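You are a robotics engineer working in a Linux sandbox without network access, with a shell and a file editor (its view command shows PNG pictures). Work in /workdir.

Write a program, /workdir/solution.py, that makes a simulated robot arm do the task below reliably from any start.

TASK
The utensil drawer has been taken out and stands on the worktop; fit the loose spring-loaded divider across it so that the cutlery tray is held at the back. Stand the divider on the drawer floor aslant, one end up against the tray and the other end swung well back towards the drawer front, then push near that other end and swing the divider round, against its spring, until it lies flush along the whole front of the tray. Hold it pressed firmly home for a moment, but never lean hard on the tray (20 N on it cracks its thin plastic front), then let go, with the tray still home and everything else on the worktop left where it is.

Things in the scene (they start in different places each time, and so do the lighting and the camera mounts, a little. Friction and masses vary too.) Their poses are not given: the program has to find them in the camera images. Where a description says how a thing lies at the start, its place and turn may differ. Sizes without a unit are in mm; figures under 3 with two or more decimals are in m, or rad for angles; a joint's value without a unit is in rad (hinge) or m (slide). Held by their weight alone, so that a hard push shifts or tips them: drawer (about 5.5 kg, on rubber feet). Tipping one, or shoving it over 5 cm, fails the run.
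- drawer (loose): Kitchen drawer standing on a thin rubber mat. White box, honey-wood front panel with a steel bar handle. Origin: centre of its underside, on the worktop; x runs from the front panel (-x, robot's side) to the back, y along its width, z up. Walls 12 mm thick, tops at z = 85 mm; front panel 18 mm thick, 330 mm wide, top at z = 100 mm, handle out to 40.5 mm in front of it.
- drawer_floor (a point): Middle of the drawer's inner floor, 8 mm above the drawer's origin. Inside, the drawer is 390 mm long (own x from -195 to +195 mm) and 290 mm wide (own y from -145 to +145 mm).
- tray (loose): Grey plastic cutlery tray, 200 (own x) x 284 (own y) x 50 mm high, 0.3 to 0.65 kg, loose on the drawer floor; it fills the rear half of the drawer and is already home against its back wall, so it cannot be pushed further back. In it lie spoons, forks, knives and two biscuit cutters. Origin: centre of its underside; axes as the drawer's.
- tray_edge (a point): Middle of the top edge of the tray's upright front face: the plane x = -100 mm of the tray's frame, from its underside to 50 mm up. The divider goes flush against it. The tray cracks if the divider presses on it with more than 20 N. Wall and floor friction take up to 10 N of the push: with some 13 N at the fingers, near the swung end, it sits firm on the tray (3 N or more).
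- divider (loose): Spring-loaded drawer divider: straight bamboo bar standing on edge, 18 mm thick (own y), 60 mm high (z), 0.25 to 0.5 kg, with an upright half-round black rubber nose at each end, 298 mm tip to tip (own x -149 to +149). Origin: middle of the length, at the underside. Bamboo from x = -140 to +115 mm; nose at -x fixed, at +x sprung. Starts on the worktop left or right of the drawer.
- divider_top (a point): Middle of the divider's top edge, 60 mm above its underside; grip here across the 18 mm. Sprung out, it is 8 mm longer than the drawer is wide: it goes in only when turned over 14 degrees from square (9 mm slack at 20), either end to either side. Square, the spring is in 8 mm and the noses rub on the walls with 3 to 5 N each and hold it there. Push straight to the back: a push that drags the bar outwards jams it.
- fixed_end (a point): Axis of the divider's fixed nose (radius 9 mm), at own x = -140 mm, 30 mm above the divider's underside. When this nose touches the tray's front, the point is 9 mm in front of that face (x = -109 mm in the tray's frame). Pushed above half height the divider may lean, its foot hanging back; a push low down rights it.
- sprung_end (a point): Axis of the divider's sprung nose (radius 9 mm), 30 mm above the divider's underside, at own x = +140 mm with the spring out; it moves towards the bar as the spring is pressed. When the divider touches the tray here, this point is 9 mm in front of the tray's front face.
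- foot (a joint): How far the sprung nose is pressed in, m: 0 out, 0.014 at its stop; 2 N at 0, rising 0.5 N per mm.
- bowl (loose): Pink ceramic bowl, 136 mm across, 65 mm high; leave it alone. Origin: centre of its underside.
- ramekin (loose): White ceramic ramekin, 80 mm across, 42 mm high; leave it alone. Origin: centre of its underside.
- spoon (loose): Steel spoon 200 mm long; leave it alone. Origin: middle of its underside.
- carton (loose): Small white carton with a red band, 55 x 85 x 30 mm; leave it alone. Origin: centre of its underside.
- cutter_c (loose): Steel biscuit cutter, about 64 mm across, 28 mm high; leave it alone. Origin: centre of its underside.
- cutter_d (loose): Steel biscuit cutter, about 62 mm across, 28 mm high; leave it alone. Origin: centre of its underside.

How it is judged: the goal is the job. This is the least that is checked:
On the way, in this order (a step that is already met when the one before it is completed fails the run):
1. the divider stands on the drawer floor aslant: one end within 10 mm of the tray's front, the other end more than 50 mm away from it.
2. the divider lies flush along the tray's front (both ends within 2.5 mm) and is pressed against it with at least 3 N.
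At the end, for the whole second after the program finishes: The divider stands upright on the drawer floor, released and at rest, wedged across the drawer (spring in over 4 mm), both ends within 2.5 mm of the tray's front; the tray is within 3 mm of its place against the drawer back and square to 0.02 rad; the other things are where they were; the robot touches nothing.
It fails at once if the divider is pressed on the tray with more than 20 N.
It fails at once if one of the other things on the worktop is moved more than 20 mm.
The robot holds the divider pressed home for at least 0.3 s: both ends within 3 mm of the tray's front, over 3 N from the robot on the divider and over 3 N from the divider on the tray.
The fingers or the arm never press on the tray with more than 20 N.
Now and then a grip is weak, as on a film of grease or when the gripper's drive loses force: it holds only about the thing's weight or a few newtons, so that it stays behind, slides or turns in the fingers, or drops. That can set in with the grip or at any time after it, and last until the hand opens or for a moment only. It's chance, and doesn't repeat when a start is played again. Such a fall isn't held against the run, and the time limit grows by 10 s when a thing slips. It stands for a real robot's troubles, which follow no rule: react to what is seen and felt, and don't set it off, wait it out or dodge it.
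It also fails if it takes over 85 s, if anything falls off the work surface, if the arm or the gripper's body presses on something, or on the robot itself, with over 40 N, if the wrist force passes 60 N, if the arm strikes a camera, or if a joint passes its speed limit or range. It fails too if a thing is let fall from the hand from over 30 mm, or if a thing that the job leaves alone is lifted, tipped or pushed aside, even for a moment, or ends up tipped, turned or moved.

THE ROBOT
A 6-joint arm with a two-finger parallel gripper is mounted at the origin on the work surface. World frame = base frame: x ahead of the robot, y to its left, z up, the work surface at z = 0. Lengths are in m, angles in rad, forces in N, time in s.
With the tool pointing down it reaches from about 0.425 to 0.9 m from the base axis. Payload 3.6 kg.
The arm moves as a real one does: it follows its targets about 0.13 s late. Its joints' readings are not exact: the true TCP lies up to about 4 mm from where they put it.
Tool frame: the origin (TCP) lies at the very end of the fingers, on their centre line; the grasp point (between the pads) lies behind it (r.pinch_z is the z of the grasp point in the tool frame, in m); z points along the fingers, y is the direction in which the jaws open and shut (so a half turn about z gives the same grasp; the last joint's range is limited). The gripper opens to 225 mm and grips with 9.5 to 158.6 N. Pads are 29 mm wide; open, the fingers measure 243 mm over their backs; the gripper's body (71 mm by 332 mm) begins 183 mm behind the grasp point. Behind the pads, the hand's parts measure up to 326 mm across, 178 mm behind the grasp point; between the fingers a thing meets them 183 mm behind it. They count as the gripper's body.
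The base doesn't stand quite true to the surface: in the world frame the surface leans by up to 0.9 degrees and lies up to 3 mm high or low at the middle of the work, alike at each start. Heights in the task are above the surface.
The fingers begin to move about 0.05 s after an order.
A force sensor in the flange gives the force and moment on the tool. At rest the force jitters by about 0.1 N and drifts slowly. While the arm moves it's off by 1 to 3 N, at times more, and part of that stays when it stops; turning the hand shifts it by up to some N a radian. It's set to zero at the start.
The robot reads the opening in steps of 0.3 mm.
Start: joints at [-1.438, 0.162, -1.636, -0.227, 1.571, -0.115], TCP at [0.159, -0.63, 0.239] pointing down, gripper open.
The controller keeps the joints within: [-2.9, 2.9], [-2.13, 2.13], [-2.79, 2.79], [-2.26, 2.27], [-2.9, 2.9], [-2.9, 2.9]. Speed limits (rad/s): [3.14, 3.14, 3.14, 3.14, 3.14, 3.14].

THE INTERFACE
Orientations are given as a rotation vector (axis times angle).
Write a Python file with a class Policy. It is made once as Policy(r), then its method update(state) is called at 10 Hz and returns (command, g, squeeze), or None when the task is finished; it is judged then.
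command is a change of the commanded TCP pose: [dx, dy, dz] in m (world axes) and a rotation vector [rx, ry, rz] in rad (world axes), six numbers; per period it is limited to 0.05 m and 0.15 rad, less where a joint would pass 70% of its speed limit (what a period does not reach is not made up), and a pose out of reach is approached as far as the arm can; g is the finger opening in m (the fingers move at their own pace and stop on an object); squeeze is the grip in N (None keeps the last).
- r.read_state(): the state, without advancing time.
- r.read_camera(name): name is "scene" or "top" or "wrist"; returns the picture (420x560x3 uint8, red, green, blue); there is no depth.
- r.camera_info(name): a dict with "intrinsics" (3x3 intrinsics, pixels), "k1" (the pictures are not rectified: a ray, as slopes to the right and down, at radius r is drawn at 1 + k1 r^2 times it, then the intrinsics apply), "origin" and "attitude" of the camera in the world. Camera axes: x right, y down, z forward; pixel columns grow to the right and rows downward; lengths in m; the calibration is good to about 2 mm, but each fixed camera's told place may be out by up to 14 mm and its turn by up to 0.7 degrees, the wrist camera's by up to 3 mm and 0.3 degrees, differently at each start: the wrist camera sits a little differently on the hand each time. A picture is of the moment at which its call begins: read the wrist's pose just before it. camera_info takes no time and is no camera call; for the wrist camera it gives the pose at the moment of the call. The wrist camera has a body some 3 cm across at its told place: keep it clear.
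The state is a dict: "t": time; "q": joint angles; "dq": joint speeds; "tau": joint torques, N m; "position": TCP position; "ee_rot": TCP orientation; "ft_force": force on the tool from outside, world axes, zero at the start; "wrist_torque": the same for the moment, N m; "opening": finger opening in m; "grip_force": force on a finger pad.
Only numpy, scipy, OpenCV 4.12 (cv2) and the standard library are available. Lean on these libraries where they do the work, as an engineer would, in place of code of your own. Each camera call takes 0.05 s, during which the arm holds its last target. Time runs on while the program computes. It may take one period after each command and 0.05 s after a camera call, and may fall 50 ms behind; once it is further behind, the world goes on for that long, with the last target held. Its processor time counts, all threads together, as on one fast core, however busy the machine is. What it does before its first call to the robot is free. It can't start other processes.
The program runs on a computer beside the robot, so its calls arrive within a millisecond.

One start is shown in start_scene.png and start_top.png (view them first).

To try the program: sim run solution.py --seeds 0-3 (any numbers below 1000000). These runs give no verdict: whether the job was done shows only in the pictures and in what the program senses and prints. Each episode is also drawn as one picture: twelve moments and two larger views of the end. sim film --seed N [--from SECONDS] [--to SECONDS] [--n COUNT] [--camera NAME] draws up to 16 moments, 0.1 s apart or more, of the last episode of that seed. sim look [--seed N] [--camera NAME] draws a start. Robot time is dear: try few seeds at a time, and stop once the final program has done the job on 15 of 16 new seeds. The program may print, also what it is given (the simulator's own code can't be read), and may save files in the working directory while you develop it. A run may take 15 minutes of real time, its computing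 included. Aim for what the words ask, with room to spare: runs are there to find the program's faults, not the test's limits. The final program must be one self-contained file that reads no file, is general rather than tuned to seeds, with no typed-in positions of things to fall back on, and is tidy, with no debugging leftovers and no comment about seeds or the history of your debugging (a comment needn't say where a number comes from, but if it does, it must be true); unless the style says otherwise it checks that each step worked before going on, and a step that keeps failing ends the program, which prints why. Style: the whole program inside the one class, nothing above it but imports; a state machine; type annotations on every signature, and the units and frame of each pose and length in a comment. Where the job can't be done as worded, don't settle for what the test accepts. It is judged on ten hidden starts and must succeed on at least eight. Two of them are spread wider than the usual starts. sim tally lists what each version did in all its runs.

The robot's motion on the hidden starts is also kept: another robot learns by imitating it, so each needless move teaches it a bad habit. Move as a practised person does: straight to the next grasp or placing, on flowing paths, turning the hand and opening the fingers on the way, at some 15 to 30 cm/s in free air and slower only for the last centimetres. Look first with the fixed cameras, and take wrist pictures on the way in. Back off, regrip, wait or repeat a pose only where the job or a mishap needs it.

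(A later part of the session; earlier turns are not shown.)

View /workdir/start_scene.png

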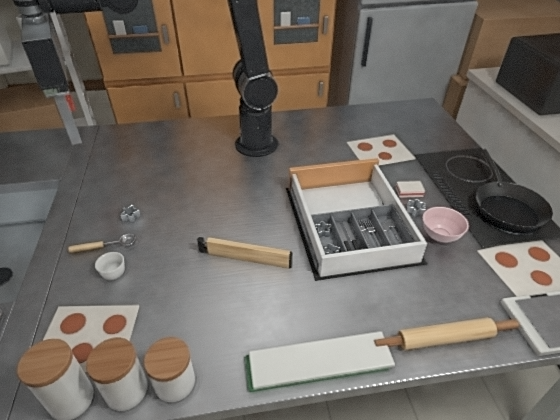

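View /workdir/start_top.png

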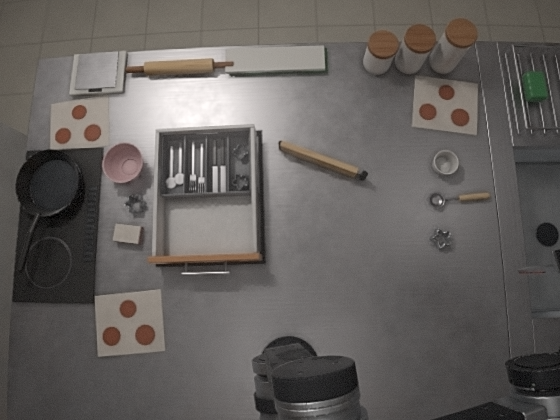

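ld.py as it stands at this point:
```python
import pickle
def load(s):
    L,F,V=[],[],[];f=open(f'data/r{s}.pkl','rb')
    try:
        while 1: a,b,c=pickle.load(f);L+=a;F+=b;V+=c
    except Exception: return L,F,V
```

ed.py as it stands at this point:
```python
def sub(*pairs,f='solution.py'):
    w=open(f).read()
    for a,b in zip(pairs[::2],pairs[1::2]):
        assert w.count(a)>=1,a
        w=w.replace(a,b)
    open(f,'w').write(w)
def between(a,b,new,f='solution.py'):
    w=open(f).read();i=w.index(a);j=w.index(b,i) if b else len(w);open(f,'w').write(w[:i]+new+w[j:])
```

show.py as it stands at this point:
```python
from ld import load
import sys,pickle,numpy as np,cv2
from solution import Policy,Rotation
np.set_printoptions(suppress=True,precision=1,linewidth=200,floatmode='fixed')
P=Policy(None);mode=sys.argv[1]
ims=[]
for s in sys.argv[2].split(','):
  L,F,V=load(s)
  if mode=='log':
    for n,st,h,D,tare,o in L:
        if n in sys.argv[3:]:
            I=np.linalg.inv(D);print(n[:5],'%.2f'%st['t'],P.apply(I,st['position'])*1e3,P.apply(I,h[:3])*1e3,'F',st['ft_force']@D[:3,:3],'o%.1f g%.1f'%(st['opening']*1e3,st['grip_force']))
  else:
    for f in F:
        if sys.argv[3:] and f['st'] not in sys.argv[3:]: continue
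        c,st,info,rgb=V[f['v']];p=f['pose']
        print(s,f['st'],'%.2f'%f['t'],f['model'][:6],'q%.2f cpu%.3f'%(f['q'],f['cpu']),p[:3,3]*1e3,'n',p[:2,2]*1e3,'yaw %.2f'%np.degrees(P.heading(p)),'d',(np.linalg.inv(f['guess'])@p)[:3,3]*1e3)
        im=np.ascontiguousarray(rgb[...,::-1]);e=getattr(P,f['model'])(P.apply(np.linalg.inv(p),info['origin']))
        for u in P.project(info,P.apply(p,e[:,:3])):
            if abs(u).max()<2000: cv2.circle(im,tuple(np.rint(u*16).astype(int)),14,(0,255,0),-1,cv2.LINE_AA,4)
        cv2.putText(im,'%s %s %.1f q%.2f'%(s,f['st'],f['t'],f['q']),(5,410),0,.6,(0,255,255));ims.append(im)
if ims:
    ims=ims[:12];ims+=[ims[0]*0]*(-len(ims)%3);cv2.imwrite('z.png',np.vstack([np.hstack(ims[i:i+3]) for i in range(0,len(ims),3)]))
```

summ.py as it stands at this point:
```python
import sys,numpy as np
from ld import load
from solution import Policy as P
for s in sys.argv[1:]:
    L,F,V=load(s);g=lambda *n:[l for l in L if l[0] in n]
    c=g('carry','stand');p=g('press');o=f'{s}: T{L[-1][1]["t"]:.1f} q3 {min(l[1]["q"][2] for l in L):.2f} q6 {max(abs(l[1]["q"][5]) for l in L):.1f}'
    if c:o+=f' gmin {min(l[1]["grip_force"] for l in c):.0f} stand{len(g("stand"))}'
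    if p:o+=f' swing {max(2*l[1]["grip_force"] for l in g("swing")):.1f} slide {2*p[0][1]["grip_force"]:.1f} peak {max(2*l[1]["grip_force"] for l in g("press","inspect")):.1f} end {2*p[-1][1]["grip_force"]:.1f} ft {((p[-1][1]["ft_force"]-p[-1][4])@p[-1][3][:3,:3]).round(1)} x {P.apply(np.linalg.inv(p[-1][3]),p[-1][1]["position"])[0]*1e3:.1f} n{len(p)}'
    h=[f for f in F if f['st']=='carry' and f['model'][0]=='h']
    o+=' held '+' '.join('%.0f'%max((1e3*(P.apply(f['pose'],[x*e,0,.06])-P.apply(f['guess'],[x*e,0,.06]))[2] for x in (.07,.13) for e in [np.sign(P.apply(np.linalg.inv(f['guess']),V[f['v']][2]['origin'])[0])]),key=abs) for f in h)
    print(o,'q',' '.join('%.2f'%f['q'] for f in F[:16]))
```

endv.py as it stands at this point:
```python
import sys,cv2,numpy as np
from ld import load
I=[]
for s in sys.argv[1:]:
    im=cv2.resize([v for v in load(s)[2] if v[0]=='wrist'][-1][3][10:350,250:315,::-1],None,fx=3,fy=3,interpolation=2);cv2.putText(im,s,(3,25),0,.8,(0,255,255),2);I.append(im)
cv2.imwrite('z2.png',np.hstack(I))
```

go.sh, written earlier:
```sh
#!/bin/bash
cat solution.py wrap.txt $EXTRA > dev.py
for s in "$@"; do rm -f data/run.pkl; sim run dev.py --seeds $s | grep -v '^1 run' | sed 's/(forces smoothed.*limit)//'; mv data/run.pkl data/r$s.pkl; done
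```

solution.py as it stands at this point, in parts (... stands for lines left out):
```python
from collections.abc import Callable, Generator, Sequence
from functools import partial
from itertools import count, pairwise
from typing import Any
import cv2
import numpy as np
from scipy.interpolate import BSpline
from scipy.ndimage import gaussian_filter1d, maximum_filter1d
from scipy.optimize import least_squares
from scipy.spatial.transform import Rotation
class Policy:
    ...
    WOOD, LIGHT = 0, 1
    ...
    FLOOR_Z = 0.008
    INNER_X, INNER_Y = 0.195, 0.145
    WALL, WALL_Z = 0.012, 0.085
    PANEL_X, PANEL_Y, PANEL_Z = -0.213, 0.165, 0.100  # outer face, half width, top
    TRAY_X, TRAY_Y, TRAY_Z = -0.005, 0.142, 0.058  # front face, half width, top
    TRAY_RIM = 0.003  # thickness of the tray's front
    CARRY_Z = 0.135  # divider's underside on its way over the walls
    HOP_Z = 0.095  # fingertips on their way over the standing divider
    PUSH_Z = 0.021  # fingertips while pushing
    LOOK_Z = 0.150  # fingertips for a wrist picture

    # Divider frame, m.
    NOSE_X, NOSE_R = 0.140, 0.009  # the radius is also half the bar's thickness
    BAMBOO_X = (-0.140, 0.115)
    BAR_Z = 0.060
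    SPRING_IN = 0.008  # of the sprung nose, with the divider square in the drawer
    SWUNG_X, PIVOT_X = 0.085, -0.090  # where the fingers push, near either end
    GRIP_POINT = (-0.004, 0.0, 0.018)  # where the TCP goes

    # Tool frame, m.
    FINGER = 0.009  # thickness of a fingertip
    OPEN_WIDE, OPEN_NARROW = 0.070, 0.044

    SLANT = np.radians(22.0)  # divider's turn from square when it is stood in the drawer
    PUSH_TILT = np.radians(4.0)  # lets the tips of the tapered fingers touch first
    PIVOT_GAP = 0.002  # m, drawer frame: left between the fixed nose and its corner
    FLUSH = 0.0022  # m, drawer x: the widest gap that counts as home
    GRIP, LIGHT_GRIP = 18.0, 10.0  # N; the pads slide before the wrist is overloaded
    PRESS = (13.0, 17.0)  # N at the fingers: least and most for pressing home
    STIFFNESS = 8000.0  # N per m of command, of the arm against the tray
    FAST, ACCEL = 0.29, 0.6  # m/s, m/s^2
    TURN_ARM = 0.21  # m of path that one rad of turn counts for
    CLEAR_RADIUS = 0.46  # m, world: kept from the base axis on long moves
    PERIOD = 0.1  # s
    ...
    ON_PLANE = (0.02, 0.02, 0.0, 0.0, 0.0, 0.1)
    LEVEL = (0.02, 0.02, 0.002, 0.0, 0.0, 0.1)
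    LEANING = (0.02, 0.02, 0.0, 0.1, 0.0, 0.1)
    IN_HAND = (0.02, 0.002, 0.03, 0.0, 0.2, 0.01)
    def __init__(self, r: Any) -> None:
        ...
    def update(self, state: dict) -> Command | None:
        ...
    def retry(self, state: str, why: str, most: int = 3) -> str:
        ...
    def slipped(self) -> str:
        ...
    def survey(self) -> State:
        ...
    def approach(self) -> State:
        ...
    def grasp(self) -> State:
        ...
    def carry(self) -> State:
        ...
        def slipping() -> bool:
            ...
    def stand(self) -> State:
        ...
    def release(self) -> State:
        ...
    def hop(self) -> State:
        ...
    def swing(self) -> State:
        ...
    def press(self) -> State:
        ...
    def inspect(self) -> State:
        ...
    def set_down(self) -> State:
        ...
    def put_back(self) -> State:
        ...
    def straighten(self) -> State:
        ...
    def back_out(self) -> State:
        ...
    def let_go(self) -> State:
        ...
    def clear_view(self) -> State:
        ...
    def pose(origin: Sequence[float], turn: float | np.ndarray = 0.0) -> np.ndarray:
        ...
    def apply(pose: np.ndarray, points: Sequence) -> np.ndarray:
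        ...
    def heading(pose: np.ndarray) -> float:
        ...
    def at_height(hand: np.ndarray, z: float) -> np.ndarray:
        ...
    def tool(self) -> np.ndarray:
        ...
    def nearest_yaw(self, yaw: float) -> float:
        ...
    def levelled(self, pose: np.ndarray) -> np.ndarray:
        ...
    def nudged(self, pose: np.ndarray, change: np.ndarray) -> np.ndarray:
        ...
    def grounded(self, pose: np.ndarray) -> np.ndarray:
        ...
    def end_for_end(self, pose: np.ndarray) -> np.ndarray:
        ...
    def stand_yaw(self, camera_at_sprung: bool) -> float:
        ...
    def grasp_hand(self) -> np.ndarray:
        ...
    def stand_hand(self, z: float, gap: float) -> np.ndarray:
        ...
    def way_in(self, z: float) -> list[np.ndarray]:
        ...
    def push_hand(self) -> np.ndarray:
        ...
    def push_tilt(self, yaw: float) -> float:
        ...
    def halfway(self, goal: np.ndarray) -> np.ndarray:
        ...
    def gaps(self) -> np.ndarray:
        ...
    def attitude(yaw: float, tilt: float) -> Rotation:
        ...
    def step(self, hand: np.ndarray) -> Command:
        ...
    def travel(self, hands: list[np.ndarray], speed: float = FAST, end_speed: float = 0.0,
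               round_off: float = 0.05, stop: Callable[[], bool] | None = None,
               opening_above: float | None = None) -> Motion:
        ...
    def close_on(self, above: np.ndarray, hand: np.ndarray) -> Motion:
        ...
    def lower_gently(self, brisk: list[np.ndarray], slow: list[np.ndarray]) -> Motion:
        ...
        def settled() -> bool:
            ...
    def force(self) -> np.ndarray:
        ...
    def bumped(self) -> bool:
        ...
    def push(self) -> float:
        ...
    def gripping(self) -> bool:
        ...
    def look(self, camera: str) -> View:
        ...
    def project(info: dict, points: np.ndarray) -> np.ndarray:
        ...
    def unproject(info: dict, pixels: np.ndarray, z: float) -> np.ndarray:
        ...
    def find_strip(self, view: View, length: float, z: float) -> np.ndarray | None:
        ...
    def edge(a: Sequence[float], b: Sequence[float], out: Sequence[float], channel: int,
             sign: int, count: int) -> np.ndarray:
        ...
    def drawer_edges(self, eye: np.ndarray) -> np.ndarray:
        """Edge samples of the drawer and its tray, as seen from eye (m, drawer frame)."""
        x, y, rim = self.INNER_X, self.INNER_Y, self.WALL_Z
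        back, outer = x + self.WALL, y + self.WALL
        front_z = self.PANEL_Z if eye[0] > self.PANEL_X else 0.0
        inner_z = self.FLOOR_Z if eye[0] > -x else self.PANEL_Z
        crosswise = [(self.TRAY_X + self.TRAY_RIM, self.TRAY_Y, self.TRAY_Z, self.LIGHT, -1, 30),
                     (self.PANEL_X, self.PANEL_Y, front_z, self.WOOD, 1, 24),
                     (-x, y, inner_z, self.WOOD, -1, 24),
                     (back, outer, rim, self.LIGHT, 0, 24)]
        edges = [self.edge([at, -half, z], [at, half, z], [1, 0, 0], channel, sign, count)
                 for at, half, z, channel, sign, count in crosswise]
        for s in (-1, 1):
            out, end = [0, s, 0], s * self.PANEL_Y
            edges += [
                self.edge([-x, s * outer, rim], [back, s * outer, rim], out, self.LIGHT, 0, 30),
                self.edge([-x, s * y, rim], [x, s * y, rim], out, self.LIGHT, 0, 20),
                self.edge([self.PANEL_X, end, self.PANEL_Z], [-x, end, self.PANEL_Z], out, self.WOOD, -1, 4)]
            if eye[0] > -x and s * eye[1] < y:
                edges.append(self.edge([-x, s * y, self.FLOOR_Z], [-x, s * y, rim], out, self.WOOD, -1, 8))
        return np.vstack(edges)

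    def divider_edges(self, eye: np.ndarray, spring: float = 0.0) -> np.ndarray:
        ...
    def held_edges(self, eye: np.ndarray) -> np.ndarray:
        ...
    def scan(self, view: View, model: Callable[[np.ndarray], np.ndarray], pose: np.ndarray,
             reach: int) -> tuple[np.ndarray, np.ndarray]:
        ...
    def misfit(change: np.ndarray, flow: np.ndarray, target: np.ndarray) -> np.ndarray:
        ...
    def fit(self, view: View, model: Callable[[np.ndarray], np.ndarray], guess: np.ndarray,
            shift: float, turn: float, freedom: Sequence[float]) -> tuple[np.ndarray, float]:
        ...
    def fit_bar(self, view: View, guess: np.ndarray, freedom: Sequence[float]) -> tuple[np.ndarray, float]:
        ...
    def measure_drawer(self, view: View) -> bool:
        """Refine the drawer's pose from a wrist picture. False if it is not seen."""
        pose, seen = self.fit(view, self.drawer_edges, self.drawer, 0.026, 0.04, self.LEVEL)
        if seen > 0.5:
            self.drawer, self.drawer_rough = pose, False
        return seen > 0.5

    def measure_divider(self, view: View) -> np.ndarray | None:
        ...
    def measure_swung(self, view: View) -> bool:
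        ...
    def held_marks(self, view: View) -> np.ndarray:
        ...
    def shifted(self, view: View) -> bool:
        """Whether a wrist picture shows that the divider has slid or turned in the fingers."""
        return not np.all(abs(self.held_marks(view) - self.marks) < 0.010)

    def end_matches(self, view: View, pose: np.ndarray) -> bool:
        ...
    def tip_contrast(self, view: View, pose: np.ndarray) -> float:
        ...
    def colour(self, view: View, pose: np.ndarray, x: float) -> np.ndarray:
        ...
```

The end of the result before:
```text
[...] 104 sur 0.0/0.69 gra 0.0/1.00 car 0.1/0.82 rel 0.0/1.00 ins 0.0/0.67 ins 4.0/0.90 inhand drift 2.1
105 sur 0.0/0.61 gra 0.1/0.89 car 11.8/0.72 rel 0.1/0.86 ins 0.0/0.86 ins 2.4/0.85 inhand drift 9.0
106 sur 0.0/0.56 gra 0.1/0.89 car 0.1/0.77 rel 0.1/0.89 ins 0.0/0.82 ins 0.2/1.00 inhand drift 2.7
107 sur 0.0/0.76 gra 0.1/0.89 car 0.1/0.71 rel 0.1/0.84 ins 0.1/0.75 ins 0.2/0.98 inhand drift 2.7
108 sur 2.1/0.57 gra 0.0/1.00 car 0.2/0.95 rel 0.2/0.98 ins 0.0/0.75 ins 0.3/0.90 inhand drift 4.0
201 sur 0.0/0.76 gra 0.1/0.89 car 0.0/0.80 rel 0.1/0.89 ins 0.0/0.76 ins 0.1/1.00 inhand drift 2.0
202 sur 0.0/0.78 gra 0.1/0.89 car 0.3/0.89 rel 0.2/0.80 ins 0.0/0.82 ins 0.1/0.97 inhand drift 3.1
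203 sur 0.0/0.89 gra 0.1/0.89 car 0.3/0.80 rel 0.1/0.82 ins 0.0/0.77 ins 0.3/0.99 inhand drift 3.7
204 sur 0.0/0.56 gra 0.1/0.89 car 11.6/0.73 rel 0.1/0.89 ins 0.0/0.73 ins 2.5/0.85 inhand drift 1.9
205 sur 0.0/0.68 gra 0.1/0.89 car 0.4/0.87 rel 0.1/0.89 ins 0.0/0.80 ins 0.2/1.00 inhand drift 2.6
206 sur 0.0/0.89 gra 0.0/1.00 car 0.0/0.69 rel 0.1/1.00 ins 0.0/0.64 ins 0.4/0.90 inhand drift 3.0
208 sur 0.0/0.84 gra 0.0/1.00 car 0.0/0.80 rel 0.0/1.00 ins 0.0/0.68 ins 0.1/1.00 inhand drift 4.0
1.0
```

```bash
cd /workdir; cat > off9.py <<'E'
from ld import *;from solution import *;import sys,time
np.set_printoptions(suppress=True,precision=1)
P=Policy(None)
def view(v): return v[2],cv2.transform(v[3].astype('f4'),np.array([[1,0,-1],[1/3]*3]))
rng=np.random.default_rng(0);n=bad=0;t=time.process_time()
for s in sys.argv[1:]:
    L,F,V=load(s)
    for f in F:
        if f['st']=='survey' or f['model'][:2]!='dr': continue
        v=view(V[f['v']]);E=[]
        for k in range(12):
            P.drawer=f['pose']@P.pose([*rng.uniform(-.018,.018,2),-f['pose'][2,3]],rng.uniform(-.025,.025));ok=P.measure_drawer(v);n+=1
            e=(np.linalg.inv(f['pose'])@P.drawer)[:3,3]*1e3
            if not ok or abs(e[:2]).max()>1.5: bad+=1;E.append(e)
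        if E: print(s,f['st'],len(E),E[0])
print(bad,n,(time.process_time()-t)/n)
E
A="207a 0 1 3 4 14 2 5 7 8 9 13 $(seq 101 108) $(seq 201 206) 208"; python3 off9.py $A | tail -1
python3 - <<'E'
from ed import *
sub("[x, s * y, rim], out, self.LIGHT, 0, 20)","[x, s * y, rim], out, self.LIGHT, 1, 30)","out, self.WOOD, -1, 4)","out, self.WOOD, -1, 10)","out, self.WOOD, -1, 8)","out, self.WOOD, -1, 12)",
'''        pose, seen = self.fit(view, self.drawer_edges, self.drawer, 0.026, 0.04, self.LEVEL)
''','''        pose, _ = self.fit(view, self.drawer_edges, self.drawer, 0.026, 0.04, self.LEVEL)
        # From so near, the panel's short edges tell a wall's two edges apart.
        pose, seen = self.fit(view, self.drawer_edges, pose, 0.016, 0.0, self.LEVEL)
''',"self.marks) < 0.010","self.marks) < 0.012")
E
python3 off9.py $A; python3 show.py fit 6 approach | tail -5
```

```text
7 648 0.05553657529629629
104 inspect 1 [ -4.9  -2.  -10.7]
208 inspect 1 [-3.7 -1.4 -8.2]
2 648 0.09443229397222222
6 approach 7.05 divide q0.36 cpu0.016 [466.1  82.3  11.6] n [-307.7 -112.6] yaw -69.95 d [-28.0  16.1  -5.0]
6 approach 7.05 divide q0.46 cpu0.012 [460.5  97.6  11.6] n [-308.1 -112.3] yaw 110.07 d [ 19.3 -16.0  -5.0]
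6 approach 7.05 divide q0.39 cpu0.016 [446.0  76.4  11.6] n [308.5 112.4] yaw -69.96 d [-29.3  13.1   4.1]
6 approach 14.33 divide q1.00 cpu0.015 [430.9 118.4   8.0] n [0.0 0.0] yaw 110.11 d [ 4.3 -2.5  0.0]
6 approach 14.33 divide q0.91 cpu0.012 [439.5  95.0   8.0] n [0.0 0.0] yaw -69.89 d [-4.4  1.8  0.0]
```

```bash
cd /workdir; python3 - <<'E'
from ed import *
sub("        pose, _ = self.fit(view, self.drawer_edges, self.drawer, 0.026, 0.04, self.LEVEL)","        pose, _ = self.fit(view, self.drawer_edges, self.drawer, 0.026, 0.04, self.ON_PLANE)")
E
cp inj4.txt inj6.txt; echo "Policy.GRIP=22.0" >> inj6.txt
cat > inj7.txt <<'E'
_Q=Policy
class Policy(_Q):
    k=0
    def measure_drawer(s,v):
        ok=super().measure_drawer(v);s.k+=1
        if s.k==1: s.drawer=s.drawer@s.pose([0,.014*s.side,0])
        return ok
E
(EXTRA=inj6.txt ./go.sh 6; EXTRA=inj7.txt ./go.sh 207) | grep -v -e printed; python3 -c "
from ld import *;import itertools
for s in (6,207): print([k for k,_ in itertools.groupby(l[0] for l in load(s)[0])])"
```

```text
seed 6: ran (29.92 s, 0.28 s of it while the program computed)
  peaks : {'wrist_N': 19.94, 'joint_speed': 0.49}
    Trying again: the divider slipped in the fingers.
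    Trying again: the divider is not found standing on its edge.
    The divider is home: its ends are 0.3 and 1.1 mm from the tray.
seed 6 drawn, picture: /workdir/pics/film_81_6.png
seed 207: ran (29.75 s)
  peaks : {'wrist_N': 30.61, 'joint_speed': 0.29}
    Trying again: the divider met something on the way in.
    The divider is home: its ends are 0.9 and 1.0 mm from the tray.
seed 207 drawn, picture: /workdir/pics/film_82_207.png
['approach', 'grasp', 'carry', 'set_down', 'let_go', 'approach', 'clear_view', 'approach', 'straighten', 'carry', 'stand', 'release', 'hop', 'swing', 'press', 'inspect']
['approach', 'grasp', 'carry', 'stand', 'back_out', 'put_back', 'let_go', 'approach', 'grasp', 'carry', 'stand', 'release', 'hop', 'swing', 'press', 'inspect']
```

```bash
cd /workdir; awk 'length>120' solution.py; md5sum solution.py; S=$(seq 301 308); ./go.sh $S | grep -v -e printed -e drawn; python3 summ.py $S | sed 's/ held .*//'; python3 endv.py $S
```

View /workdir/z2.png

```text
1776a4a6d456ebe820be70c72ebf9e47  solution.py
seed 301: ran (20.65 s)
  peaks : {'wrist_N': 18.59, 'joint_speed': 0.29}
    The divider is home: its ends are 1.4 and 1.0 mm from the tray.
seed 302: ran (22.0 s)
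  peaks : {'wrist_N': 19.11, 'joint_speed': 0.46}
    Trying again: the divider slipped in the fingers.
    The divider is home: its ends are 0.3 and 0.9 mm from the tray.
seed 303: ran (18.6 s)
  peaks : {'wrist_N': 21.39, 'joint_speed': 0.3}
    The divider is home: its ends are 1.0 and 0.8 mm from the tray.
seed 304: ran (18.2 s)
  peaks : {'wrist_N': 19.61, 'joint_speed': 0.45}
    The divider is home: its ends are 0.8 and 1.1 mm from the tray.
seed 305: ran (19.15 s)
  peaks : {'wrist_N': 22.27, 'joint_speed': 0.26}
    The divider is home: its ends are 0.4 and 0.2 mm from the tray.
seed 306: ran (19.0 s)
  peaks : {'wrist_N': 17.51, 'joint_speed': 0.46}
    The divider is home: its ends are 0.9 and 1.6 mm from the tray.
seed 307: ran (19.0 s)
  peaks : {'wrist_N': 21.01, 'joint_speed': 0.32}
    The divider is home: its ends are 0.9 and 1.3 mm from the tray.
seed 308: ran (17.6 s)
  peaks : {'wrist_N': 16.55, 'joint_speed': 0.29}
    The divider is home: its ends are 1.3 and 0.9 mm from the tray.
301: T19.3 q3 -2.46 q6 1.2 gmin 18 stand16 swing 7.1 slide 6.6 peak 15.7 end 15.7 ft [-16.9  -6.5   7.8] x -31.7 n29
302: T20.6 q3 -2.56 q6 2.2 gmin 18 stand17 swing 5.4 slide 5.0 peak 15.5 end 15.5 ft [-15.8  -3.9  11.1] x -30.6 n25
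303: T17.2 q3 -2.65 q6 2.0 gmin 18 stand16 swing 7.1 slide 6.7 peak 17.1 end 17.1 ft [-14.6  -6.9  10.8] x -27.8 n30
304: T16.9 q3 -2.47 q6 2.0 gmin 18 stand15 swing 6.9 slide 6.4 peak 16.0 end 16.0 ft [-18.2   6.1   9.6] x -34.9 n22
305: T17.8 q3 -2.48 q6 1.3 gmin 18 stand17 swing 7.5 slide 7.2 peak 18.2 end 18.2 ft [-17.   -6.4  11.5] x -29.1 n30
306: T17.6 q3 -2.39 q6 2.2 gmin 18 stand17 swing 5.5 slide 5.2 peak 13.1 end 13.1 ft [-12.7  -5.2   7.8] x -32.9 n23
307: T17.6 q3 -2.47 q6 2.1 gmin 18 stand14 swing 7.8 slide 7.2 peak 15.8 end 15.8 ft [-18.8   8.8  10.9] x -33.9 n30
308: T16.2 q3 -2.35 q6 1.4 gmin 18 stand15 swing 5.4 slide 5.1 peak 13.1 end 13.1 ft [-13.6  -2.    6.9] x -31.3 n27
```

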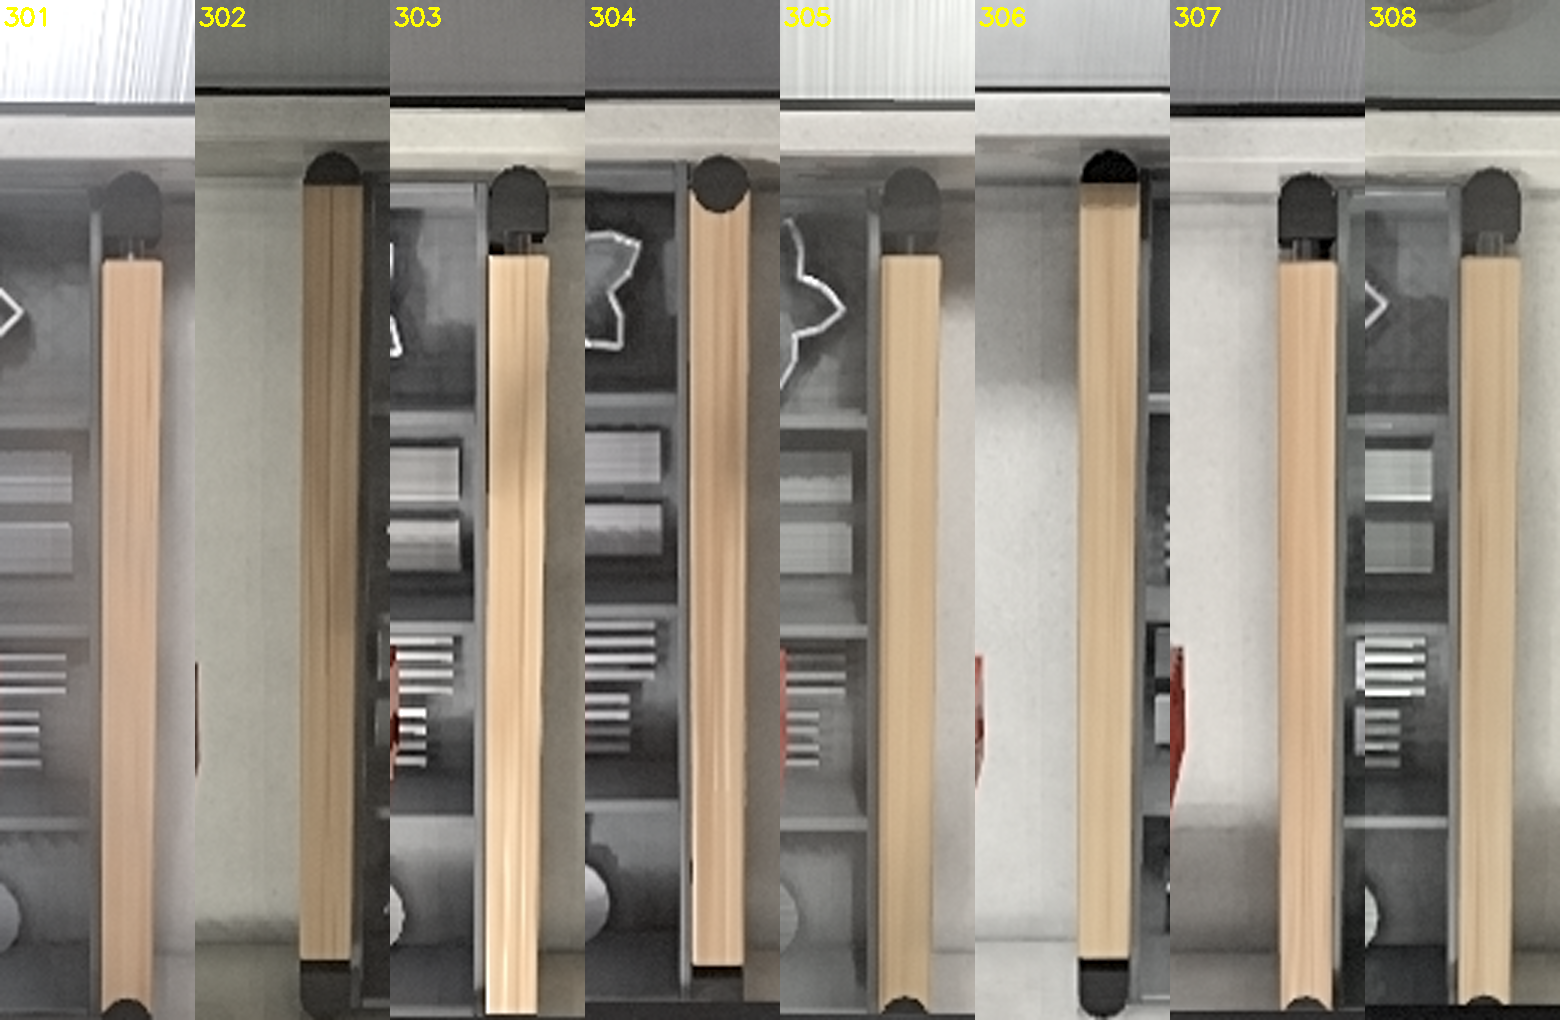

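```bash
cd /workdir; sim run solution.py --seeds 309-316 | sed 's/(forces smoothed.*limit)//' | grep -v printed; python3 show.py log 302 carry set_down put_back let_go| head -9; cp $(ls -t pics/film_*_31[0-6].png | head -1) z.png; sim tally | tail -8; md5sum solution.py
```

View /workdir/z.png

```text
seed 309: ran (19.1 s)
  peaks : {'wrist_N': 21.92, 'joint_speed': 0.32}
    The divider is home: its ends are 1.0 and 0.8 mm from the tray.
seed 310: ran (19.4 s)
  peaks : {'wrist_N': 20.29, 'joint_speed': 0.3}
    The divider is home: its ends are 1.7 and 0.7 mm from the tray.
seed 311: ran (16.1 s)
  peaks : {'wrist_N': 22.09, 'joint_speed': 0.31}
    The divider is home: its ends are 0.9 and 1.8 mm from the tray.
seed 312: ran (18.6 s)
  peaks : {'wrist_N': 18.98, 'joint_speed': 0.26}
    The divider is home: its ends are 1.4 and 1.2 mm from the tray.
seed 313: ran (20.1 s)
  peaks : {'wrist_N': 20.86, 'joint_speed': 0.32}
    The divider is home: its ends are -2.4 and -2.7 mm from the tray.
seed 314: ran (19.0 s)
  peaks : {'wrist_N': 19.06, 'joint_speed': 0.44}
    The divider is home: its ends are 0.1 and 0.8 mm from the tray.
seed 315: ran (17.4 s)
  peaks : {'wrist_N': 17.89, 'joint_speed': 0.25}
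    The divider is home: its ends are 0.8 and 1.5 mm from the tray.
seed 316: ran (16.3 s)
  peaks : {'wrist_N': 16.91, 'joint_speed': 0.32}
    The divider is home: its ends are -0.0 and 1.2 mm from the tray.
seed 309 drawn, picture: /workdir/pics/film_98_309.png
seed 310 drawn, picture: /workdir/pics/film_98_310.png
seed 311 drawn, picture: /workdir/pics/film_98_311.png
seed 312 drawn, picture: /workdir/pics/film_98_312.png
seed 313 drawn, picture: /workdir/pics/film_98_313.png
seed 314 drawn, picture: /workdir/pics/film_98_314.png
seed 315 drawn, picture: /workdir/pics/film_98_315.png
seed 316 drawn, picture: /workdir/pics/film_98_316.png
8 run
carry 5.10 [ 19.6 302.4  19.1] [ 19.2 302.7  21.0] F [1.7 1.1 0.7] o18.0 g18.5
carry 5.25 [ 19.6 302.5  19.1] [ 19.2 302.7  29.8] F [ 0.6 -0.3  3.8] o18.0 g18.0
carry 5.35 [ 18.0 302.4  19.0] [ 19.2 302.7  44.5] F [ 3.1  0.7 -1.6] o18.0 g18.0
carry 5.45 [ 13.5 302.0  23.3] [ 19.2 302.7  65.1] F [-1.2  1.9 -5.2] o18.0 g18.0
carry 5.55 [ 13.8 302.1  36.8] [ 19.2 302.7  91.6] F [-1.7  0.0 -4.0] o18.0 g18.0
put_b 5.65 [ 14.3 302.1  55.9] [ 19.2 302.7  89.2] F [-0.3  1.1 -3.3] o17.7 g18.0
let_g 5.80 [ 16.7 302.3  82.7] [ 19.2 302.7  89.2] F [0.7 1.1 5.0] o1.3 g0.0
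let_g 5.90 [ 16.1 302.3  84.8] [ 19.2 302.7  89.2] F [ 0.0  0.3 -1.1] o3.5 g0.0
let_g 6.00 [ 16.5 302.3  85.9] [ 19.2 302.7  91.3] F [ 0.1 -0.2 -0.9] o15.2 g0.0
version 20, dev.py: 1 runs, on seeds 6; peak wrist force 21 N, highest fall 49 mm, largest shift of a thing to be left alone 0 mm
version 21, dev.py: 8 runs, on seeds 101-108; peak wrist force 24 N, highest fall 0 mm, largest shift of a thing to be left alone 0 mm
version 22, dev.py: 4 runs, on seeds 9,102,105-106; peak wrist force 21 N, highest fall 0 mm, largest shift of a thing to be left alone 2 mm
version 23, dev.py: 8 runs, on seeds 201-208; peak wrist force 65 N, highest fall 0 mm, largest shift of a thing to be left alone 2 mm
version 24, dev.py: 1 runs, on seeds 6; peak wrist force 20 N, highest fall 50 mm, largest shift of a thing to be left alone 0 mm
version 25, dev.py: 1 runs, on seeds 207; peak wrist force 31 N, highest fall 3 mm, largest shift of a thing to be left alone 0 mm
version 26, dev.py: 8 runs, on seeds 301-308; peak wrist force 22 N, highest fall 0 mm, largest shift of a thing to be left alone 2 mm
version 27, solution.py as it stands: 8 runs, on seeds 309-316; peak wrist force 22 N, highest fall 0 mm, largest shift of a thing to be left alone 2 mm
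1776a4a6d456ebe820be70c72ebf9e47  solution.py
```

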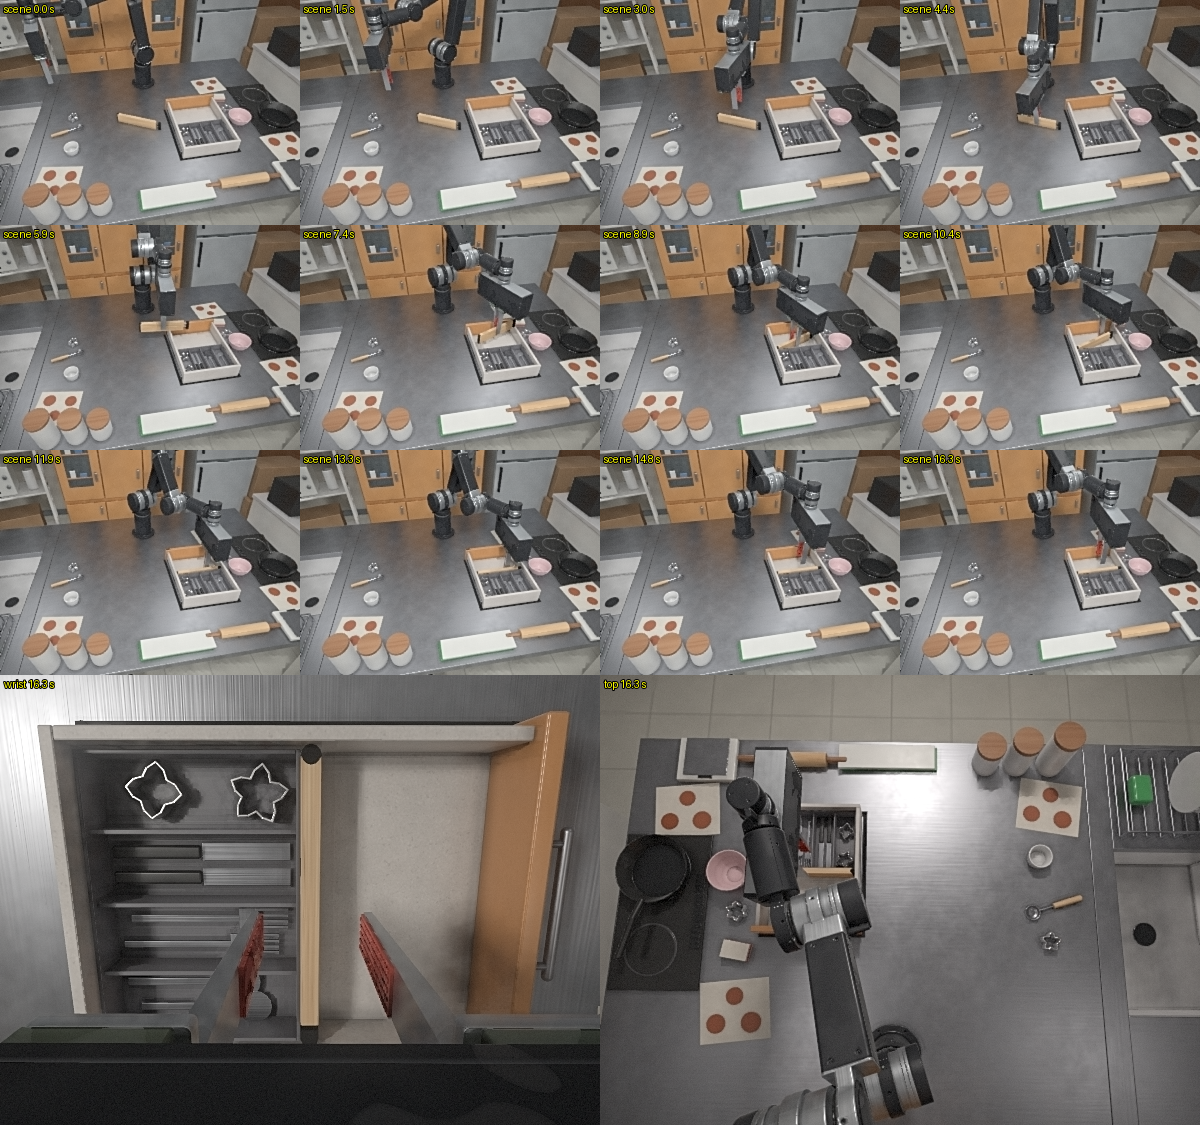

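```bash
cd /workdir; sim tally | sed 's/peak wrist.*fall/fall/;s/largest shift of a thing to be left alone/shift/'; python3 -c "
import cv2,numpy as np
cv2.imwrite('z.png',np.hstack([cv2.resize(cv2.imread(f'pics/film_98_{s}.png')[720:1060,280:345],None,fx=3,fy=3,interpolation=2) for s in range(309,317)]))"
```

View /workdir/z.png

```text
versions 1-15: 55 runs
version 16, dev.py: 1 runs, on seeds 8; fall 0 mm, shift 1 mm
version 17, dev.py: 1 runs, on seeds 6; fall 50 mm, shift 0 mm
version 18, dev.py: 1 runs, on seeds 6; fall 48 mm, shift 0 mm
version 19, dev.py: 1 runs, on seeds 6; fall 50 mm, shift 0 mm
version 20, dev.py: 1 runs, on seeds 6; fall 49 mm, shift 0 mm
version 21, dev.py: 8 runs, on seeds 101-108; fall 0 mm, shift 0 mm
version 22, dev.py: 4 runs, on seeds 9,102,105-106; fall 0 mm, shift 2 mm
version 23, dev.py: 8 runs, on seeds 201-208; fall 0 mm, shift 2 mm
version 24, dev.py: 1 runs, on seeds 6; fall 50 mm, shift 0 mm
version 25, dev.py: 1 runs, on seeds 207; fall 3 mm, shift 0 mm
version 26, dev.py: 8 runs, on seeds 301-308; fall 0 mm, shift 2 mm
version 27, solution.py as it stands: 8 runs, on seeds 309-316; fall 0 mm, shift 2 mm
```

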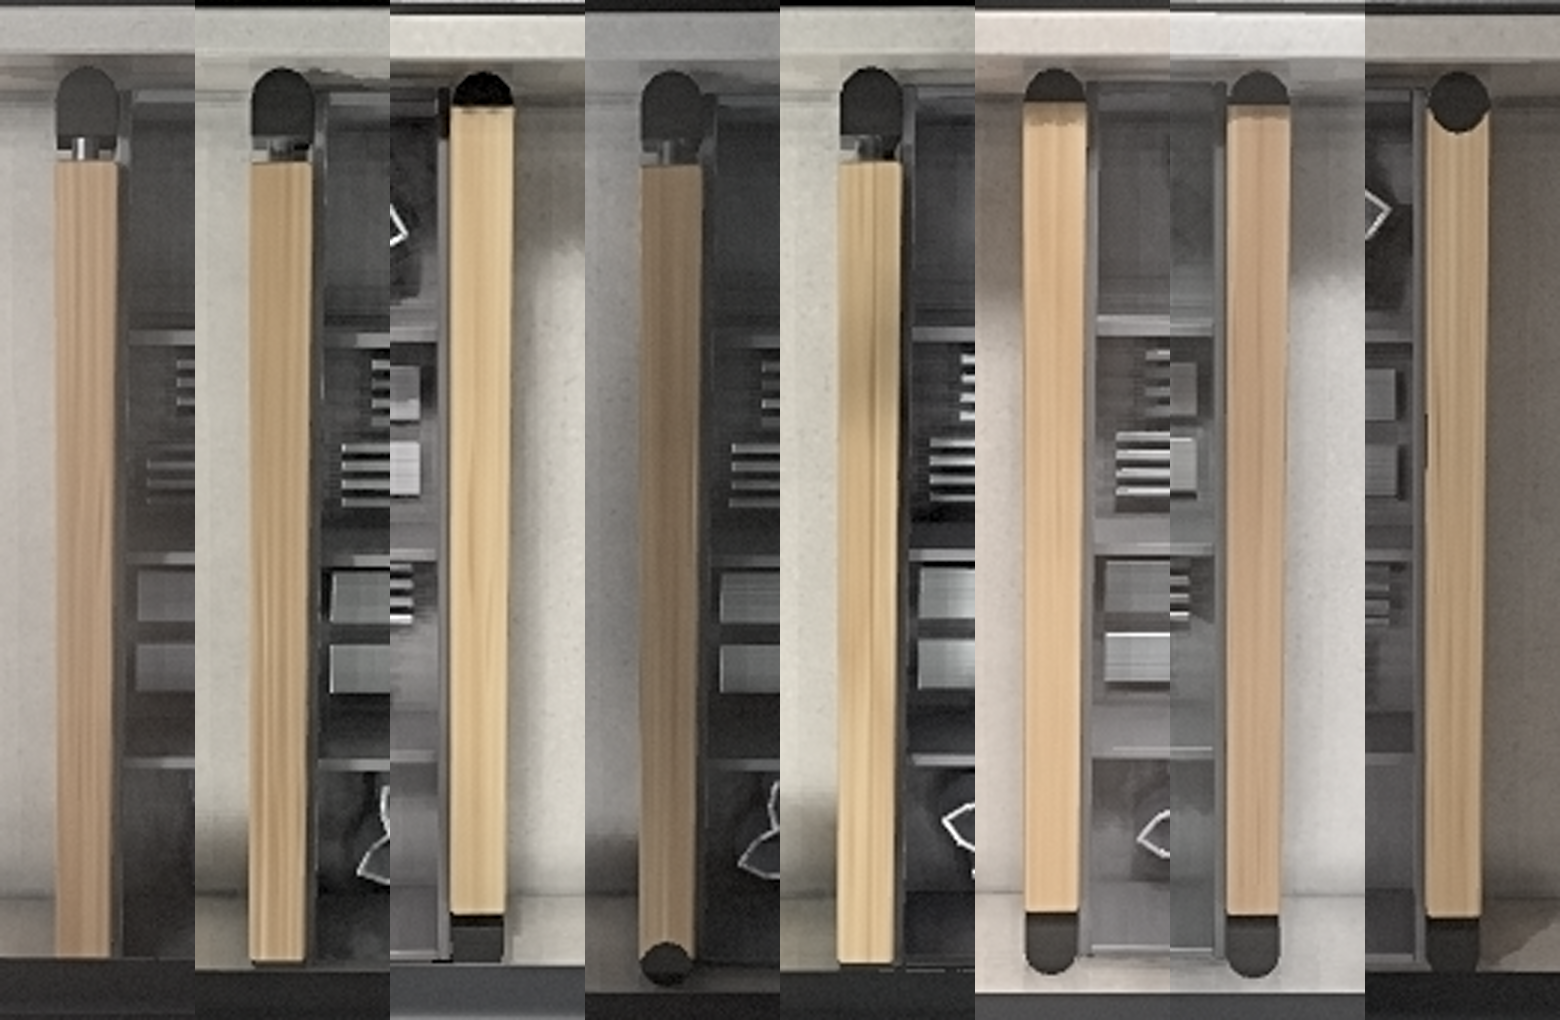

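```bash
cd /workdir; cat > idle.py <<'E'
class Policy:
    def __init__(s,r): pass
    def update(s,st): return ([0]*6,.225,None) if st['t']<17.5 else None
E
sim run idle.py --seeds 9 | head -1; sim tally | tail -1; mkdir -p dev; mv cap.py fly.py idle.py dev.py off*.py inj*.txt wrap.txt go.sh show*.py summ.py endv.py ld.py ed.py k.py z.py mont.py z*.png m_*.png data dev/; md5sum solution.py; grep -n -i -e seed -e 'print(' -e 'open(' solution.py
```

```text
seed 9: ran (18.8 s)
version 28, idle.py: 1 runs, on seeds 9; peak wrist force 0 N, highest fall 0 mm, largest shift of a thing to be left alone 0 mm
1776a4a6d456ebe820be70c72ebf9e47  solution.py
117:            print(f"Giving up: {why}.")
119:        print(f"Trying again: {why}.")
276:            print("Giving up: the divider is not seen standing across the drawer.")
280:            print(f"The divider is home: its ends are {pivot * 1000:.1f} and {swung * 1000:.1f} mm from the tray.")
312:            print("Giving up: the divider has fallen further over than the hand can lean.")
```

```bash
cd /workdir/dev; cat > off10.py <<'E'
import sys;sys.path.insert(0,'..')
from ld import *;from solution import *
P=Policy(None)
for s in sys.argv[1:]:
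    L,F,V=load(s);o=[]
    for st in ('carry','inspect'):
        f=[f for f in F if f['st']==st and f['model'][:2]=='dr'][-1];v=V[f['v']]
        X,Y=np.meshgrid(np.arange(10,120,2.),np.arange(-85,85,.25));u=P.project(v[2],P.apply(f['pose'],np.c_[X.ravel(),Y.ravel(),X.ravel()*0+56]/1e3)).reshape(*X.shape,2)
        g=cv2.remap(v[3].mean(2).astype('f4'),u.astype('f4'),None,1).mean(1);r=-gaussian_filter1d(g,5,order=2);y=Y[:,0]
        o.append([float(y[m][r[m].argmax()]) for m in (abs(y-c)<7 for c in (-60,0,70))]);o.append(f['pose'])
    print(s,np.subtract(o[2],o[0]),'drawer',((np.linalg.inv(o[1])@o[3])[:2,3]*1e3).round(1))
E
python3 off10.py 9 102 105 106 101 103 104 107 108 $(seq 301 308)
cd ..; cat solution.py > chk.py; cat >> chk.py <<'E'
import pickle
_P=Policy
class Policy(_P):
    a=None
    def update(s,st):
        if s.a is None: s.a=[s.r.read_camera(n) for n in ('scene','top')]
        c=super().update(st)
        if c is None: pickle.dump((s.a,[s.r.read_camera(n) for n in ('scene','top')]),open('ba.pkl','wb'))
        return c
E
sim run chk.py --seeds 9 | head -4; sim tally | tail -1; python3 -c "
import pickle,cv2,numpy as np
a,b=pickle.load(open('ba.pkl','rb'))
cv2.imwrite('dev/z.png',cv2.resize(np.vstack([np.hstack([y[...,::-1],np.clip(128+3*(y.astype(int)-x),0,255).astype('u1')]) for x,y in zip(a,b)]),None,fx=1.6,fy=1.6))"
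```

View /workdir/dev/z.png

```text
9 [0.   1.5  1.75] drawer [-1.3  1.6]
102 [ 0.75 -0.75 -1.5 ] drawer [1.4 0.9]
105 [-9.25  0.   -0.25] drawer [ 1.1 -1.1]
106 [-9.5   2.75  3.25] drawer [ 1.1 -0. ]
101 [ 0.   -0.5  -0.25] drawer [-0.1  0.8]
103 [-0.75  0.    0.25] drawer [-0.6 -0.3]
104 [0.75 0.25 0.5 ] drawer [-0.5  0.4]
107 [0.   0.75 0.  ] drawer [1.1 0.4]
108 [1.5  0.75 1.  ] drawer [0.1 0.3]
301 [0.   0.75 1.25] drawer [0.6 1.1]
302 [ 2.5 -0.5 -0.5] drawer [0.8 1.1]
303 [0.25 1.75 2.5 ] drawer [1.7 0.2]
304 [-2.   -1.75 -1.5 ] drawer [-1.6 -0.1]
305 [-10.25   0.75   1.  ] drawer [0.3 0.1]
306 [-1. -1. -1.] drawer [0.5 1.7]
307 [ 4.5  -0.25 -1.25] drawer [ 2.1 -0.9]
308 [-0.75  0.75  1.5 ] drawer [2.5 0.4]
seed 9: ran (19.2 s)
  peaks (forces smoothed over 0.04 s; joint_speed as a share of its limit): {'wrist_N': 20.53, 'joint_speed': 0.46}
  printed:
    The divider is home: its ends are -0.1 and 1.0 mm from the tray.
version 29, chk.py: 1 runs, on seeds 9; peak wrist force 20 N, highest fall 0 mm, largest shift of a thing to be left alone 2 mm
```

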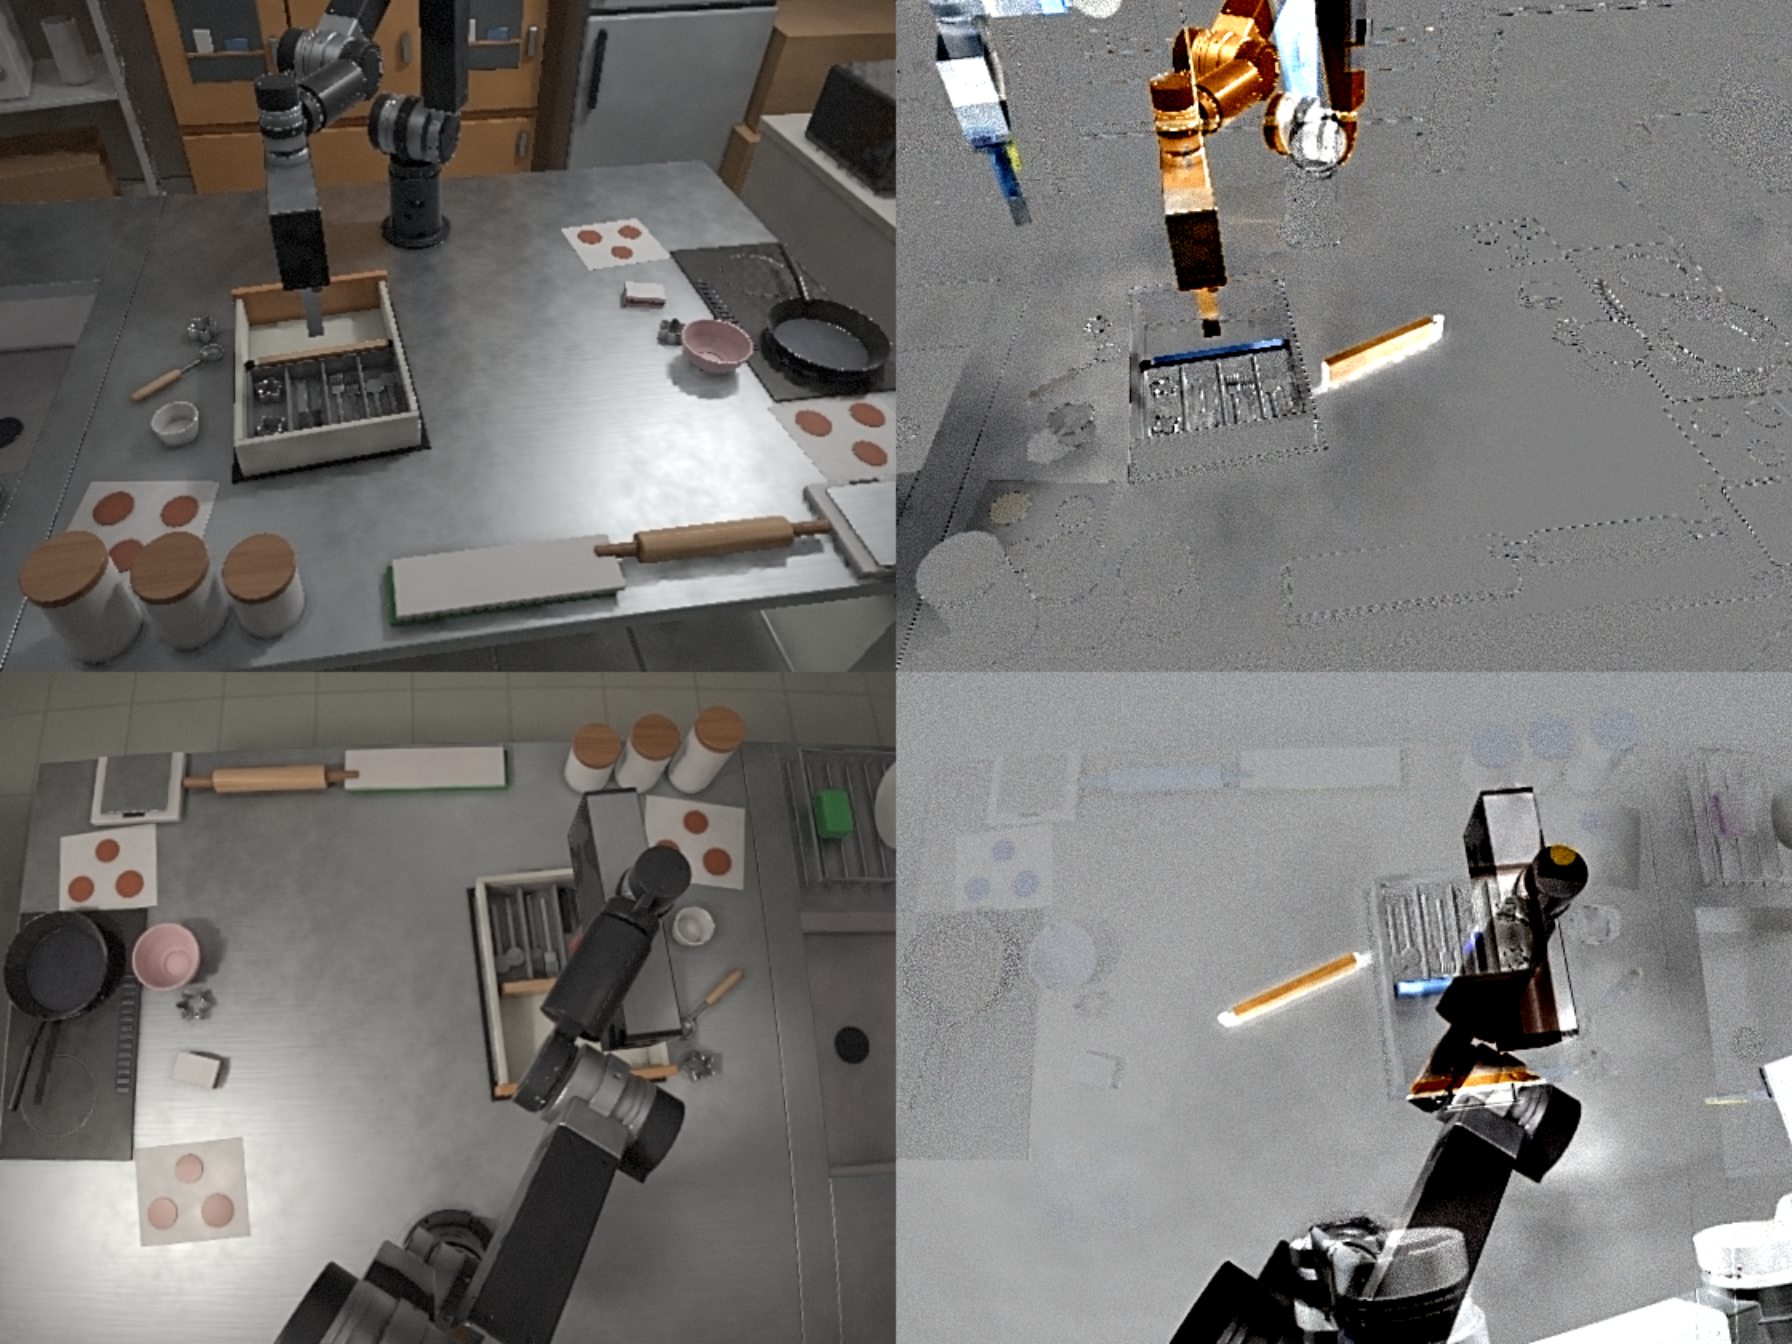

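```bash
cd /workdir; rm ba.pkl; cp solution.py dev/v27.py; for s in 9 304 106 303; do sed 's/0.085, -0.090/0.103, -0.090/' solution.py > chk.py; echo "# $s" >> chk.py; sim run chk.py --seeds $s | grep -e home -e again -e stopped; sim tally | tail -1; done
```

```text
    The divider is home: its ends are 0.3 and 1.0 mm from the tray.
version 30, chk.py: 1 runs, on seeds 9; peak wrist force 19 N, highest fall 0 mm, largest shift of a thing to be left alone 2 mm
    The divider is home: its ends are 0.8 and 1.4 mm from the tray.
version 31, chk.py: 1 runs, on seeds 304; peak wrist force 20 N, highest fall 0 mm, largest shift of a thing to be left alone 2 mm
    The divider is home: its ends are 1.4 and 0.8 mm from the tray.
version 32, chk.py: 1 runs, on seeds 106; peak wrist force 22 N, highest fall 0 mm, largest shift of a thing to be left alone 1 mm
    The divider is home: its ends are 1.6 and 0.8 mm from the tray.
version 33, chk.py: 1 runs, on seeds 303; peak wrist force 19 N, highest fall 0 mm, largest shift of a thing to be left alone 0 mm
```

```bash
cd /workdir; rm -rf chk.py __pycache__; md5sum solution.py; sim tally | grep 'as it stands'; ls
```

```text
1776a4a6d456ebe820be70c72ebf9e47  solution.py
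version 27, solution.py as it stands: 8 runs, on seeds 309-316; peak wrist force 22 N, highest fall 0 mm, largest shift of a thing to be left alone 2 mm
dev
pics
solution.py
start_scene.png
start_top.png
```

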